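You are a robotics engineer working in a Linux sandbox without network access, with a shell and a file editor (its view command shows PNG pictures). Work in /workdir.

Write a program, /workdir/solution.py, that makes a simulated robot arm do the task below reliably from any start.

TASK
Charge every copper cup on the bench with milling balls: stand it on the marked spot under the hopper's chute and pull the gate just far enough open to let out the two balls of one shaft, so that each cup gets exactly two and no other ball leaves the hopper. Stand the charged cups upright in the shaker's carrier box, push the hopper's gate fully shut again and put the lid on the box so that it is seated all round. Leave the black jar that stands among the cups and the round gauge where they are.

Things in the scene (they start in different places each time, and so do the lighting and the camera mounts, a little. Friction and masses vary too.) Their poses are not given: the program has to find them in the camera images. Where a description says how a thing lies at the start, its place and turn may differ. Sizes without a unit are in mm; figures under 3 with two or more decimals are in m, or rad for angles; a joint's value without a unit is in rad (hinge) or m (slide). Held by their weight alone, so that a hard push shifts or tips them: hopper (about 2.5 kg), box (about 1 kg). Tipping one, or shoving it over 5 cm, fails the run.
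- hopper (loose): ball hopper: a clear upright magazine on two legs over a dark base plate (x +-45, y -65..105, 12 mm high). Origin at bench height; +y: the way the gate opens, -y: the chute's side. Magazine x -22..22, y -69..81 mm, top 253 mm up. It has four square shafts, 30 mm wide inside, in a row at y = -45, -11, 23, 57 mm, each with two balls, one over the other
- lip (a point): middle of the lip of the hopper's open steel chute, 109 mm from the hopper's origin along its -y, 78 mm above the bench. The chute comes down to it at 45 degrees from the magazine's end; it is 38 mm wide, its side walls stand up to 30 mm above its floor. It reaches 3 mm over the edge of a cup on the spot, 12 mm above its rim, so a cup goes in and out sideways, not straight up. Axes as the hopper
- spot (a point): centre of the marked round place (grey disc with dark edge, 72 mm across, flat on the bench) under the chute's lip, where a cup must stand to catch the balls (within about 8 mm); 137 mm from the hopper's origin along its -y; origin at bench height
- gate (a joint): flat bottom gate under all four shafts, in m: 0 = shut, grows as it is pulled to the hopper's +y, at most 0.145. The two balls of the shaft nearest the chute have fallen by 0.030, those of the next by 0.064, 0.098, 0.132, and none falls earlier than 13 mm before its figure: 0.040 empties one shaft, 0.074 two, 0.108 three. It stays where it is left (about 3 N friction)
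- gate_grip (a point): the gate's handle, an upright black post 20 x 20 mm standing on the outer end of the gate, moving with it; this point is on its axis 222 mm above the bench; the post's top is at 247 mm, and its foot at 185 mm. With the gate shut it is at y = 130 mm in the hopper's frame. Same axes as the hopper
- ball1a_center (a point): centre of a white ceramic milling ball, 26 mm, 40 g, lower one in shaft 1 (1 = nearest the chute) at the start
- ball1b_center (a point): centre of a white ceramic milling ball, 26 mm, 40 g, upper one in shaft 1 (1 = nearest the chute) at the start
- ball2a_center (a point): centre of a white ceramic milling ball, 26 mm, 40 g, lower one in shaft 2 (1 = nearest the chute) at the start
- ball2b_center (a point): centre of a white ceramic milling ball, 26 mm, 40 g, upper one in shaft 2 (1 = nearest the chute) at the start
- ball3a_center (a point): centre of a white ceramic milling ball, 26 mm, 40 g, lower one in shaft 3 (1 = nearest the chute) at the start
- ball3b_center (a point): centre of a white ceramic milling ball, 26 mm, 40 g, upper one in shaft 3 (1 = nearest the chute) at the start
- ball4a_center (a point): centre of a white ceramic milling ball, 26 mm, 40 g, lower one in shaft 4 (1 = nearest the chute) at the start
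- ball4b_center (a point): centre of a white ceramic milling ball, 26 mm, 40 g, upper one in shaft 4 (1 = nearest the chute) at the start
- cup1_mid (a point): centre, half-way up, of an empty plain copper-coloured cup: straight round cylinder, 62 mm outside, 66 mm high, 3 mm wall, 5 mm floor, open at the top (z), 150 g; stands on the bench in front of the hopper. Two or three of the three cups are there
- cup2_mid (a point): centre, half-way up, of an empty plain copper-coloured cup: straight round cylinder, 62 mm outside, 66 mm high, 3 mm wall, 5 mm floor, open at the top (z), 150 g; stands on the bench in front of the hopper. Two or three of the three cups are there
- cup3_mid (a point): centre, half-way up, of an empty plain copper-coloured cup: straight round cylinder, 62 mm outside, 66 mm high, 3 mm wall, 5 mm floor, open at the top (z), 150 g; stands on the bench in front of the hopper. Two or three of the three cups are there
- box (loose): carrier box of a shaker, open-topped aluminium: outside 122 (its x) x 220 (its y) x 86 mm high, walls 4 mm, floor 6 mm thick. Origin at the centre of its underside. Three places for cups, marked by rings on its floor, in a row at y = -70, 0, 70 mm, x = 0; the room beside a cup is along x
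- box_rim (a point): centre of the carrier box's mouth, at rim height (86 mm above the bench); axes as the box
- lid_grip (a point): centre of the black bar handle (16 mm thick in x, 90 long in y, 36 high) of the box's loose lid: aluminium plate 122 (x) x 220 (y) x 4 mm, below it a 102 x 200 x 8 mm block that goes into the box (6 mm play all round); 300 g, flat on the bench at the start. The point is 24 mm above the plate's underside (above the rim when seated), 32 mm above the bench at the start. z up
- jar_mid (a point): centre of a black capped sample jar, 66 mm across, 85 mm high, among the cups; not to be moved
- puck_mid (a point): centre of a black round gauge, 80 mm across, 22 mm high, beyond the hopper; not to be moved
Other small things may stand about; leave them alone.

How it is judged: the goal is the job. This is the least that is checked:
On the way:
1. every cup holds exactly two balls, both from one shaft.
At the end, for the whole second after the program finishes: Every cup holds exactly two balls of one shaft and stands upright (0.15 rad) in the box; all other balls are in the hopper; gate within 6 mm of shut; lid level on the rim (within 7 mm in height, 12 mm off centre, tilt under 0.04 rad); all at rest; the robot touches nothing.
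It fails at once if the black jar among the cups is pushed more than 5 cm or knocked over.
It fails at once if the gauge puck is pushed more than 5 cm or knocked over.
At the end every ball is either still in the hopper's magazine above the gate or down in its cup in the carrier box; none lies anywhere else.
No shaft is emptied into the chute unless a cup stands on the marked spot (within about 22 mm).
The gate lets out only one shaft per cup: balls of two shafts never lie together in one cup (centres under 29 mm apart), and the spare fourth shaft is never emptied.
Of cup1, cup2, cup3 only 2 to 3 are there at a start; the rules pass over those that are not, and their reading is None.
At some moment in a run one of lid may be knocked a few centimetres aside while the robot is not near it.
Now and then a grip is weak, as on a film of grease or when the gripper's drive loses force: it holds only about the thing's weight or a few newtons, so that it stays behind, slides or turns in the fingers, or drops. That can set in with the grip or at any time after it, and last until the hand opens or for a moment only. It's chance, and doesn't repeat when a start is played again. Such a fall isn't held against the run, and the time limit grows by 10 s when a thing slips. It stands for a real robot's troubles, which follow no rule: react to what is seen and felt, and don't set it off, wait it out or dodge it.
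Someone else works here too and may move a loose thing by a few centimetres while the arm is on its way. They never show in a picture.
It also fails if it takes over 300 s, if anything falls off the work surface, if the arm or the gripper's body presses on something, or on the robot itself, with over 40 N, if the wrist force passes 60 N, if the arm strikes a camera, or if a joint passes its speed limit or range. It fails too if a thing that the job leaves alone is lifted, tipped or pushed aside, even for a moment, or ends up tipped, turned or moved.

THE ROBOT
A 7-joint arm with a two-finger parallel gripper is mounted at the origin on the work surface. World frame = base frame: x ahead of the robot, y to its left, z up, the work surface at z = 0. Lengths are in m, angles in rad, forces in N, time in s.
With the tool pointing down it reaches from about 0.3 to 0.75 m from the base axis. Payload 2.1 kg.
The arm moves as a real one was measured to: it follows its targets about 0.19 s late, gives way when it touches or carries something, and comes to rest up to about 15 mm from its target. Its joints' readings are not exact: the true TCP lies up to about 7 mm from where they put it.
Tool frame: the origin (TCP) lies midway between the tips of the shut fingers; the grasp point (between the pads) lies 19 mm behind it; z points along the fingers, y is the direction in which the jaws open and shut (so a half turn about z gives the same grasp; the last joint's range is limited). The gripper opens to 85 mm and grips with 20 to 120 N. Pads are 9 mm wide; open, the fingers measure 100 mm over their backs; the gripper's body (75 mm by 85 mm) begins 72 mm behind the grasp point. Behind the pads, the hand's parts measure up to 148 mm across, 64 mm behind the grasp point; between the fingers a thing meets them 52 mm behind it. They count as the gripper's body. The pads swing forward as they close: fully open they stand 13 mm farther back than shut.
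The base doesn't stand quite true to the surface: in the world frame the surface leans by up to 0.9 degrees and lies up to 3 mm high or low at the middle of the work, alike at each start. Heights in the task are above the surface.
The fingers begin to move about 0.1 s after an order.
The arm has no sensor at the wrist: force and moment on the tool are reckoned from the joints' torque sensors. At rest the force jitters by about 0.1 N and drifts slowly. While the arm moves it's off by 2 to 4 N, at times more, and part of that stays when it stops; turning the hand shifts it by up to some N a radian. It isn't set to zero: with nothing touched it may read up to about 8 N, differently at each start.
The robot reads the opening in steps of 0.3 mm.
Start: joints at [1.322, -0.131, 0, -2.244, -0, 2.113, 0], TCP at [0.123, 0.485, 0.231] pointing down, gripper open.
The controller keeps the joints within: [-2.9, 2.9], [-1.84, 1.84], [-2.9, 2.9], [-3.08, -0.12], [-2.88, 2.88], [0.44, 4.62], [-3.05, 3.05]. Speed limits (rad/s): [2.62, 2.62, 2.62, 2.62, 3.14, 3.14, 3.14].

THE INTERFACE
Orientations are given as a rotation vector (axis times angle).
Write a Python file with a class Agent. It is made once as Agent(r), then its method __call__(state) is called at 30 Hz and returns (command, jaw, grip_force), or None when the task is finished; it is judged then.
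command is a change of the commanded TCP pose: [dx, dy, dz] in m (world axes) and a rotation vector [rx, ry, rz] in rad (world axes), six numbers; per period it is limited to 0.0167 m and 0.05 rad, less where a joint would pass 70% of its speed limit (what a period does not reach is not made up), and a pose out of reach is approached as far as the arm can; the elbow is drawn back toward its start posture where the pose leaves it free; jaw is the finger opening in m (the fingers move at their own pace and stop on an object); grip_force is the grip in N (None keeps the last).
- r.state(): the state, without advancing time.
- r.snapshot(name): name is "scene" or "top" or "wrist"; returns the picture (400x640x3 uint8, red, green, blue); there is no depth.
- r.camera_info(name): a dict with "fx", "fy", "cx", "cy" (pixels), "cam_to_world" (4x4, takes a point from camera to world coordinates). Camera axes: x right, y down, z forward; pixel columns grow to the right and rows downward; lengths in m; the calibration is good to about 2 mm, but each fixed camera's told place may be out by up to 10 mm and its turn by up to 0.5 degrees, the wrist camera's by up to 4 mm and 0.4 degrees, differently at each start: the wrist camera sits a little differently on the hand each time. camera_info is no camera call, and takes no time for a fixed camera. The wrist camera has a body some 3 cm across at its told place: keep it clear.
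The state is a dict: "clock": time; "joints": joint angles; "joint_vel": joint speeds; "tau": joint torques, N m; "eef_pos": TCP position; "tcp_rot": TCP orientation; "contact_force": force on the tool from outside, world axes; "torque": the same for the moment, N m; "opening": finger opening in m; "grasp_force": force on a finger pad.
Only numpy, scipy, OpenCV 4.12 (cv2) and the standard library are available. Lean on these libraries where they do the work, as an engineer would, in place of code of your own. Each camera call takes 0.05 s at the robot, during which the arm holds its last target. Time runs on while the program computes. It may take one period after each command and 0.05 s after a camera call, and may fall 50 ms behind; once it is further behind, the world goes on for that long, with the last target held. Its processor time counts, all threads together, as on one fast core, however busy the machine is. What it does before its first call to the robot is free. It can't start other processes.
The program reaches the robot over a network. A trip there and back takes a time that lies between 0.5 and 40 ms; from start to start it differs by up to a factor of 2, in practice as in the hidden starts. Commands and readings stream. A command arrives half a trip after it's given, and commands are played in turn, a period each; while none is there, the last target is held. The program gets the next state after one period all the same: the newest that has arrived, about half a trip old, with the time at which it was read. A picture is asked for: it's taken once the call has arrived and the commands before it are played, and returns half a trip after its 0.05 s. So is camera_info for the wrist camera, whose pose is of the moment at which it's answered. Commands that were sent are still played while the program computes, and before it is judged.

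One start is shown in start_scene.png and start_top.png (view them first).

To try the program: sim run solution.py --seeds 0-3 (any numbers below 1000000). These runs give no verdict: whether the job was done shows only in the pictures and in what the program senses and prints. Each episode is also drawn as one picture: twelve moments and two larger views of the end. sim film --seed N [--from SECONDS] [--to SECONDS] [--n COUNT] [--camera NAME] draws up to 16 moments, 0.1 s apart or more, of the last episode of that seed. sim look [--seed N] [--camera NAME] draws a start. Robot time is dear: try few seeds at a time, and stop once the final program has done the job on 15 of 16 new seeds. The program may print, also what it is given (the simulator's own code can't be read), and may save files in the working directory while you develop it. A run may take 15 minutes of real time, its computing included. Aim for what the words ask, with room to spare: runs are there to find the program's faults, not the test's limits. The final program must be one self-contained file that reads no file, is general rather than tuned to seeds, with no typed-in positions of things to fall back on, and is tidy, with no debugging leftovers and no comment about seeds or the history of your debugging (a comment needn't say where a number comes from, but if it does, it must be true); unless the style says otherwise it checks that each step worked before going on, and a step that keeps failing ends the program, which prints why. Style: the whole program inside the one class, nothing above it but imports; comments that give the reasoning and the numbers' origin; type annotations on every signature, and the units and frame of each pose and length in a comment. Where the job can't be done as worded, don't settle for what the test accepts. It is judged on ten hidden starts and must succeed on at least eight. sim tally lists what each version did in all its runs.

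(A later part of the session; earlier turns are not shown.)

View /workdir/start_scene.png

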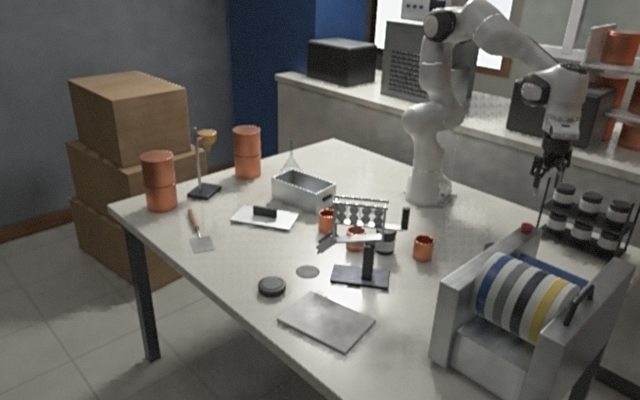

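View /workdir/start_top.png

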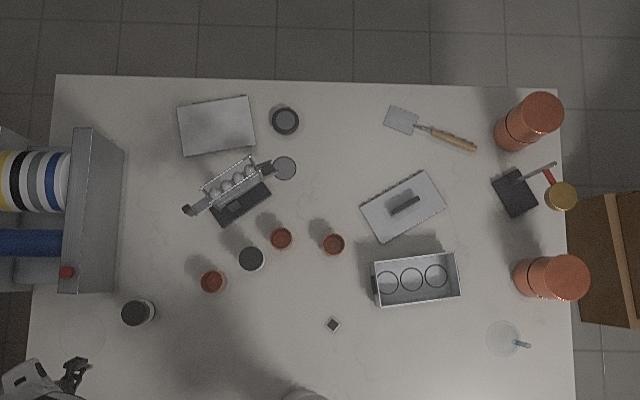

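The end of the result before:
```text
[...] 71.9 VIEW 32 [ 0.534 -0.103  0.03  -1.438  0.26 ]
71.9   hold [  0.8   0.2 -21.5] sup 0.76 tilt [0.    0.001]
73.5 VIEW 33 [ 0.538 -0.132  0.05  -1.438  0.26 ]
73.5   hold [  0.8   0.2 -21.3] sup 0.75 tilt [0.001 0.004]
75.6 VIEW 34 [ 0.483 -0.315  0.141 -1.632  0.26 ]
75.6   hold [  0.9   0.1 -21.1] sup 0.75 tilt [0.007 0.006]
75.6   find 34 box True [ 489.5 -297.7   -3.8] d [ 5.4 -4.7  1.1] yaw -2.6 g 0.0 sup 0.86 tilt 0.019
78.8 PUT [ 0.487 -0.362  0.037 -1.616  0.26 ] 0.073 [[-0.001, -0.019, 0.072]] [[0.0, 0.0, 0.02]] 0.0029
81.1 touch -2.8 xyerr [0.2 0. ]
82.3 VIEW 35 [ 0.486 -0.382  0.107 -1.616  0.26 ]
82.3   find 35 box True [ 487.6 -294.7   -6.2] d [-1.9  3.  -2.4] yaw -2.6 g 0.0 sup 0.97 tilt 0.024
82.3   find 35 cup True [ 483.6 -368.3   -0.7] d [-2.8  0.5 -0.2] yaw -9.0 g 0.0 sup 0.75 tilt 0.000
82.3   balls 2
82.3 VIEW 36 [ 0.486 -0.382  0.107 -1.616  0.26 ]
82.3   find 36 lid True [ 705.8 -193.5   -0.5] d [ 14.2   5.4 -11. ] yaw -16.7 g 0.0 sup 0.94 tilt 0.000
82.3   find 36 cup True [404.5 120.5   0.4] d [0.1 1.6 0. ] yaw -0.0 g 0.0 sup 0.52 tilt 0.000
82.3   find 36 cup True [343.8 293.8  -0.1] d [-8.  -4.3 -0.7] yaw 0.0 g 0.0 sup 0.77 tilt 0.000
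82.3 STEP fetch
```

```bash
cd /workdir && sed -n 255,345p src/f_task.py; tail -5 runs/23397174810/log.txt; head -40 runs/23397174810/log.txt; cat debug.py
```

```bash
cd /workdir && python3 show.py 23397174810 23 24 26 36; cat show.py; cat off.py; cat ed.py
```

```text
        def at_post(gate: float, height: float) -> np.ndarray:
            """The stance with the pads' middle at a height (m) on the post's axis."""
            stance = np.r_[hopper.outward((0, self.POST_Y + gate, height)), hopper.yaw, lean]
            return stance + np.r_[0.016 * self.tools(stance)[0, :3, 2], 0, 0]

        # At 0.232 m the tips pass the gate plate and the knuckles pass the magazine's top by
        # 20 mm; at 0.30 m the tips are 35 mm above the post. 46 mm of opening fit beside the
        # magazine. Far out, the hand has to lean back toward the base.
        grip_height, look_height, opening = 0.232, 0.30, 0.046
        for lean in (0.0, -0.2, -0.4, -0.6):
            if self.elbow(np.array([at_post(gate, look_height) for gate in (hopper.gate, goal)])
                          ).max() < self.STRETCHED - 0.1:
                break
        # Fingers and arm flex under the pull and leave the gate about 4 mm behind the TCP's
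        # reading; what one pull leaves over is added to the next.
        self.jaw, pulled, extra = opening, False, 0.004 if cup else -0.004
        for _ in range(5):
            standoff = at_post(hopper.gate, look_height)
            yield from self.travel(standoff)
            view = yield from self.look()
            self.find_gate(view)
            if np.abs(at_post(hopper.gate, look_height) - standoff)[:2].max() > 0.012:
                continue
            if self.gate_zero is None:
                self.gate_zero = hopper.gate
            short = goal + self.gate_zero - hopper.gate
            if abs(short) < 0.006 if cup else pulled and short > -0.0035:
                return
            if pulled:
                extra = np.clip(extra + short, -0.008, 0.006)
            yield from self.glide([at_post(hopper.gate, z) for z in (look_height - 0.01, grip_height)])
            yield from self.settle(0.0015)
            yield from self.close_hand(0.020, 20.0)
            # Once the first balls may have dropped, they have also knocked the cup a little.
            if cup and short > 0.025:
                cup.on_spot = self.still_on_spot(cup)
            if not cup or cup.on_spot:
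                # The arm is firm only along the gate's way, so as not to wrench the hopper.
                way, relaxed = np.r_[self.BENCH[:3, :3] @ hopper.pose[:3, 1], 0, 0, 0], self.integral
                self.firm = np.outer(way, way)
                yield from self.glide([at_post(goal + self.gate_zero + extra, grip_height)], 0.07)
                yield from self.settle(0.003)
                hopper.gate, pulled = hopper.inward(self.measured()[:3, 3])[1] - self.POST_Y, True
                self.stance, self.integral = at_post(hopper.gate, grip_height), relaxed
            self.firm = np.zeros((6, 6))
            yield from self.open_hand(opening)
            self.firm = np.eye(6)
            yield from self.glide([at_post(hopper.gate, look_height)], 0.2)
            if cup and not cup.on_spot:
                raise self.Mishap("the cup is no longer on the spot")
        raise self.Mishap(f"the gate stays at {hopper.gate:.3f} m instead of {goal:.3f} m")

    def find_gate(self, view: View) -> None:
        """Measures the hopper and its gate in a picture from above the post."""
        hopper = self.hopper
        if not self.find(view, hopper):
            self.lost = hopper
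            raise self.Unseen("the hopper is not to be seen where it was")
        fits = [view.fit(replace(hopper, gate=hopper.gate + change), self.looks["hopper"][:1],
                         (0.002, 0, 0.001, 0, 0, 0, 0.005)) for change in np.arange(-5, 6) * 0.005]
        post = max(fits, key=lambda fit: fit.support)
        if post.support < 0.4:
            raise self.Unseen("the gate's post is not to be seen")
        hopper.pose, hopper.gate = post.pose, post.gate

    def still_on_spot(self, cup: Thing) -> bool:
        """A last check that neither the cup nor the hopper has been moved since the cup was put.

        The cup is taken from the top, if it shows there. The wrist camera's hopper can be 13 mm
        from that, and the top camera's is often half hidden, so it need agree with one only.
        """
        hopper, view = self.hopper, self.top_view()
        known = cup.pose, hopper.pose, hopper.gate
        seen = self.find(view, cup)
        places = [hopper.inward(cup.pose[:3, 3])[:2]]
        if seen and self.find(view, hopper, 0.015, 0.002):
            places.append(hopper.inward(cup.pose[:3, 3])[:2])
        still = bool(np.linalg.norm(places - self.stand, axis=1).min() < 0.015)
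        cup.pose, hopper.pose, hopper.gate = known[0] if still else cup.pose, *known[1:]
        return still

    def charge(self, cup: Thing) -> Generator:
        """Empties the next shaft into the cup on the spot."""
        yield from self.move_gate(self.GATE_STOPS[self.shafts_emptied], cup)
        self.shafts_emptied += 1
        cup.charged, cup.on_spot = True, False
        # The balls knock the cup 10 to 20 mm on, away from the chute, if nothing stops it.
        room = self.distances(cup.outward((0, 0, 0.01)), self.solids([cup, self.hopper])) - 0.031
        slide = np.clip(room, 0, 0.013)
        cup.pose = self.shifted(cup.pose, np.r_[-slide * self.hopper.pose[:3, 1], 0, 0, 0])

82.3 VIEW 36 [ 0.486 -0.382  0.107 -1.616  0.26 ]
82.3   find 36 lid True [ 705.8 -193.5   -0.5] d [ 14.2   5.4 -11. ] yaw -16.7 g 0.0 sup 0.94 tilt 0.000
82.3   find 36 cup True [404.5 120.5   0.4] d [0.1 1.6 0. ] yaw -0.0 g 0.0 sup 0.52 tilt 0.000
82.3   find 36 cup True [343.8 293.8  -0.1] d [-8.  -4.3 -0.7] yaw 0.0 g 0.0 sup 0.77 tilt 0.000
82.3 STEP fetch
0.0 VIEW 1 [0.123 0.481 0.239 1.322 0.   ]
0.0 VIEW 2 [0.123 0.481 0.239 1.322 0.   ]
4.7 VIEW 3 [0.427 0.052 0.36  0.    0.   ]
4.7   find 3 box True [ 480.4 -304.1   -6.7] d [ -9.6 -10.1  -6.7] yaw -3.8 g 0.0 sup 0.96 tilt 0.018
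4.7   find 3 hopper True [552.2  25.5  -0.5] d [  2.2 -13.5  -0.5] yaw -7.7 g 0.2 sup 0.90 tilt 0.009
4.7   find 3 lid True [ 667.3 -174.1    0.4] d [ -5.7 -15.1   0.4] yaw -21.0 g 0.0 sup 0.75 tilt 0.002
4.7   find 3 cup True [404.1 118.6   0.4] d [ 4.1 -7.4  0.4] yaw 0.0 g 0.0 sup 0.57 tilt 0.000
4.7   find 3 cup True [ 459.  -122.1    0.3] d [-7.  -5.1  0.3] yaw -0.0 g 0.0 sup 0.63 tilt 0.000
4.7   find 3 cup True [351.4 298.6  -0.8] d [11.4  1.6 -0.8] yaw 0.0 g 0.0 sup 1.00 tilt 0.000
4.7   find 3 jar True [442.8 213.9   0.4] d [ 6.8 -5.1  0.4] yaw -0.0 g 0.0 sup 0.61 tilt 0.000
4.7   find 3 jar False [268. 435.   0.] d [0. 0. 0.] yaw 0.0 g 0.0 [0.0, 0.0]
4.7   find 3 puck False [769.  24.   0.] d [0. 0. 0.] yaw 0.0 g 0.0 [0.0, 0.0]
4.7   find 3 box True [ 481.  -303.4   -5.9] d [-11.2  -2.   -5.9] yaw -3.8 g 0.0 sup 0.98 tilt 0.010
4.7   find 3 hopper True [552.7  25.8  -0.7] d [ 0.5 -5.8 -0.7] yaw -7.7 g 0.2 sup 0.91 tilt 0.008
4.7   find 3 lid True [ 661.4 -170.6    3.6] d [-13.8  -4.1   3.6] yaw -13.6 g 0.0 sup 0.83 tilt 0.002
4.7   find 3 cup True [404.4 118.9   0.4] d [2.2 0.3 0.4] yaw 0.0 g 0.0 sup 0.57 tilt 0.000
4.7   find 3 cup True [ 459.9 -122.1   -0.8] d [-8.3  2.4 -0.8] yaw 0.0 g 0.0 sup 0.63 tilt 0.000
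4.7   find 3 cup True [351.8 298.1   0.6] d [9.6 8.5 0.6] yaw 0.0 g 0.0 sup 0.96 tilt 0.000
4.7   find 3 jar True [443.2 214.3   0.4] d [5.1 2.8 0.4] yaw -0.0 g 0.0 sup 0.61 tilt 0.000
4.7   find 3 jar False [270.2 427.6   0. ] d [0. 0. 0.] yaw 0.0 g 0.0 [0.0, 0.0]
4.7   find 3 puck False [771.2  16.6   0. ] d [0. 0. 0.] yaw 0.0 g 0.0 [0.0, 0.0]
4.7 VIEW 4 [0.427 0.052 0.36  0.    0.   ]
4.7   find 4 lid True [ 672.4 -167.5    5.6] d [11.  3.  2.] yaw -13.9 g 0.0 sup 0.89 tilt 0.000
4.7   find 4 cup False [404.4 118.9   0.4] d [0. 0. 0.] yaw 0.0 g 0.0 [0.0, 0.0]
4.7   find 4 cup True [ 468.3 -125.4   -0. ] d [ 8.5 -3.4  0.8] yaw 0.0 g 0.0 sup 0.92 tilt 0.000
4.7   find 4 cup False [351.8 298.1   0.6] d [0. 0. 0.] yaw 0.0 g 0.0 [0.01, 0.07]
4.7 STEP fetch
9.5 VIEW 5 [ 0.458 -0.137  0.104  1.436 -0.26 ]
9.5   find 5 cup True [ 450.6 -134.7   -2.9] d [ -9.2 -12.6  -2.1] yaw 0.0 g 0.0 sup 0.61 tilt 0.000
9.5   find 5 box True [ 489.2 -295.3   -3.9] d [8.2 8.2 2. ] yaw -3.8 g 0.0 sup 0.84 tilt 0.007
10.6 VIEW 6 [ 0.449 -0.149  0.102  1.436 -0.26 ]
10.6   find 6 cup True [ 446.3 -135.1   -4.5] d [-4.4 -0.4 -1.6] yaw -0.0 g 0.0 sup 0.67 tilt 0.000
10.6   find 6 box True [ 486.  -296.3   -4.9] d [-3.3 -1.  -1.1] yaw -3.7 g 0.0 sup 0.85 tilt 0.016
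12.7 close [ 0.447 -0.131  0.028  1.436 -0.26 ] [0.6 0.2 0.1]
13.2 closed 0.05978700000000001 52.686183807381894
13.3 VIEW 7 [ 0.447 -0.131  0.028  1.436 -0.26 ]
13.3   hold [  5.5   0.2 -21.9] sup 0.51 tilt [-0.002  0.001]
14.5 VIEW 8 [ 0.447 -0.131  0.048  1.436 -0.26 ]
14.5   hold [  7.2  -0.3 -19.8] sup 0.62 tilt [0.007 0.005]
16.1 touch -1.2 xyerr [ 1.  -0.4]


import pickle, os, time
_Base = Agent
class Agent(_Base):
    def __init__(s, r):
        s.log=[]; s.views=[]; s.dir='/workdir/runs/%d%02d'%(time.time()*1000%1e9,int.from_bytes(os.urandom(1),'big')%100); os.makedirs(s.dir); print('DIR',s.dir); s.k=0
        s.txt=open(s.dir+'/log.txt','w',buffering=1); s.num=open(s.dir+'/num.bin','wb',buffering=0)
        super().__init__(r)
    def say(s,*a): print('%.1f'%s.state['clock'],*a,file=s.txt)
    def __call__(s, st):
        o=super().__call__(st)
        s.num.write(np.r_[st['clock'],s.stance,s.twist(s.expected,s.BENCH@s.measured()),st['contact_force'],st['opening'],st['grasp_force'],s.integral,st['joints'],s.held is not None].tobytes())
        return o
    def keep(s,view,image,tag):
        s.k+=1; view.k=s.k; s.say('VIEW',s.k,tag,s.stance.round(3))
        np.save(f'{s.dir}/{s.k}.npy',image); s.cur=view
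    def find(s,view,thing,*a,**k):
        b=thing.pose[:3,3].copy(); ok=super().find(view,thing,*a,**k)
        s.say('  find',view.k,thing.kind,ok,(thing.pose[:3,3]*1e3).round(1),'d',((thing.pose[:3,3]-b)*1e3).round(1),'yaw %.1f g %.1f'%(thing.yaw*57.3,thing.gate*1e3),'sup %.2f tilt %.3f'%(thing.support,thing.tilt) if ok else [round(x,2) for x in view.sups[-2:]])
        return ok
    def check_hold(s,view,tool):
        try: super().check_hold(view,tool)
        finally: s.say('  hold',((s.hold@(0,0,s.GRIPS[s.held.kind].height,1))[:3]*1e3).round(1),'sup %.2f'%s.held.support,'tilt',s.held.pose[:2,2].round(3))
    def count_balls(s,view,cup):
        n=super().count_balls(view,cup); s.say('  balls',n); return n
    def touch_down(s,f):
        d=yield from super().touch_down(f); s.say('touch %.1f'%(d*1e3),'xyerr',((s.measured()[:2,3]-s.stance[:2])*1e3).round(1)); return d
    def find_gate(s,v):
        super().find_gate(v); s.say('  gate %.1f'%(s.hopper.gate*1e3),[round(x,2) for x in v.sups[-11:]])
    def lower(s,site,*a):
        s.say('PUT',site.stance.round(3),site.opening,np.round(site.empty_way,3).tolist(),np.round(site.laden_way,3).tolist(),round(site.merit,4)); yield from super().lower(site,*a)
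    def close_hand(s,*a):
        s.say('close',s.stance.round(3),((s.measured()[:3,3]-s.stance[:3])*1e3).round(1)); yield from super().close_hand(*a); s.say('closed',s.state['opening'],s.state['grasp_force'])
    def next_step(s):
        g=super().next_step(); s.say('STEP',g and g.__name__); return g
def _mi(s,m):
    Exception.__init__(s,m); _cur[0].say('MISHAP',m)
_Base.Mishap.__init__=_mi
np.set_printoptions(suppress=True,linewidth=200)
_V=_Base.View; _cur=[]
class _View(_V):
    def __init__(v,image,info,camera):
        super().__init__(image,info,camera); v.sups=[]
        if _cur:
            a=_cur[0]; a.k+=1; v.k=a.k; a.say('VIEW',a.k,a.stance.round(3)); v.f=open(f'{a.dir}/{a.k}.pkl','wb',buffering=0); pickle.dump((image,info,camera,a.state['opening']),v.f)
    def fit(v,start,parts,*a,**k):
        t=super().fit(start,parts,*a,**k); v.sups.append(t.support)
        if _cur: pickle.dump((t.kind,len(parts),t.pose,t.gate,t.support,v.solids,np.packbits(v.clear)),v.f)
        return t
Agent.View=_View
_i=Agent.__init__
def _init(s,r): _cur[:]=[s]; _i(s,r)
Agent.__init__=_init
```

```text
import sys,pickle,numpy as np,cv2,glob
import solution; A=solution.Agent
a=A.__new__(A); LK=a.make_looks()
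d=sys.argv[1]; d=sorted(glob.glob('runs/*'))[-1] if d=='last' else 'runs/'+d
ims=[]
for k in sys.argv[2:]:
    f=open(f'{d}/{k}.pkl','rb'); im,info,cam,op=pickle.load(f); v=A.View(im,info,cam); o=(255*(im[...,::-1]/255)**.8).astype('u1').copy(); fits=[]
    while True:
        try: fits.append(pickle.load(f))
        except EOFError: break
    keep=[]
    for t in sorted(fits,key=lambda t:-t[4]):
        if not any(t[0]==u[0] and t[1]==u[1] and np.linalg.norm(t[2][:2,3]-u[2][:2,3])<.05 for u in keep): keep.append(t)
    for kind,n,pose,gate,sup,sol,clear in keep:
        v.solids=sol; v.clear=np.unpackbits(clear).reshape(400,640); th=A.Thing(kind,pose,gate); parts=LK[kind][:n]
        pts,g,nn,fd=v.edges(th,parts,[v.in_sight(pose[2,3]+p.high) for p in parts],2); px=v.project(th.outward(pts+np.outer(g,(0,gate,0))))
        for p,q in zip(px,fd): cv2.circle(o,tuple(np.round(p).astype(int).tolist()),0,(0,255,0) if np.linalg.norm(p-q)<1.5 else (255,0,255))
        c=v.project(pose[:3,3]); cv2.putText(o,'%s %.2f'%(kind,sup),tuple(np.clip(c,0,(560,395)).astype(int).tolist()),0,.4,(0,255,255))
    cv2.putText(o,k,(5,20),0,.7,(0,255,255),2); ims.append(o)
c=3 if len(ims)>6 else 2
while len(ims)%c: ims.append(ims[0]*0)
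cv2.imwrite('m.png',np.vstack([np.hstack(ims[i:i+c]) for i in range(0,len(ims),c)]))
# offline: detection + planning on top pictures
import numpy as np,cv2,pickle,time,sys
from multiprocessing import Pool
np.set_printoptions(precision=3,suppress=True,linewidth=200)
import solution; A=solution.Agent
rec,log=pickle.load(open('data/p0.pkl','rb')); ci=rec[0][2]
LOOSE=True
class Rb:
    def state(s): return log[0][0]
def mk(s):
    a=A(Rb()); _d=a.discover
    if LOOSE: a.discover=lambda v,k,l,m: _d(v,k,0.05 if k in('box','hopper','lid') else l,m)
    C=np.linalg.inv(a.BENCH)@ci['cam_to_world']; C[:2,3]+=(-.008,-.01)
    v=a.View(cv2.imread(f'L/top{s}.png')[...,::-1],ci,C); a.take_stock(v); a.stance=np.array([.5,0,.36,0,0]); a.overview=v
    return a
def job(s):
    a=mk(s); t=time.process_time(); o='%d '%s+' '.join('%s%.2f'%(t.kind[0],t.support) for t in a.things[1:])
    sp=a.spot(); o+=' | gap '+' '.join('%s%d'%(k[0],1e3*(a.distances(sp+(0,0,.01),a.solids([t for t in a.things if t.kind!=k]))-.031)) for k in ('jar','puck','box','lid','cup'))
    cups=a.all_of('cup')
    for c in cups:
        t0=time.process_time(); p=a.plan_fetch(c,[a.lid]+[x for x in cups if x is not c and np.linalg.norm(x.xy-sp[:2])<.12]); o+=' | '+('NONE' if not p else '%.0f y%.1f l%.2f'%(p.merit*1e3,*p.stance[3:]))+' %.1fs'%(time.process_time()-t0)
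    p=a.plan_slot(cups[0],.26); q=a.plan_lid(a.lid.pose); o+=' | slot %s lid %s'%(p and round(p.merit*1e3),q and round(q.merit*1e3))
    o+=' gate '+''.join('%d'%a.reachable(np.r_[a.hopper.outward((0,.13+g,z)),a.hopper.yaw,0],a.solids()) for g in (0,.108) for z in (.212,.29))
    return o
if __name__=='__main__':
    for o in Pool(4).imap(job,range(int(sys.argv[1]),int(sys.argv[2]))): print(o)
def sub(f,a,b,n=1):
    p='src/'+[x for x in __import__('os').listdir('src') if x.startswith(f)][0]; s=open(p).read()
    assert s.count(a)>=1,('missing',a[:60]); assert n==0 or s.count(a)==n,('count',s.count(a),a[:60]); open(p,'w').write(s.replace(a,b))
def between(f,a,b,new):
    p='src/'+[x for x in __import__('os').listdir('src') if x.startswith(f)][0]; s=open(p).read()
    i=s.index(a); j=s.index(b,i) if b else len(s); open(p,'w').write(s[:i]+new+s[j:])
```

View /workdir/m.png

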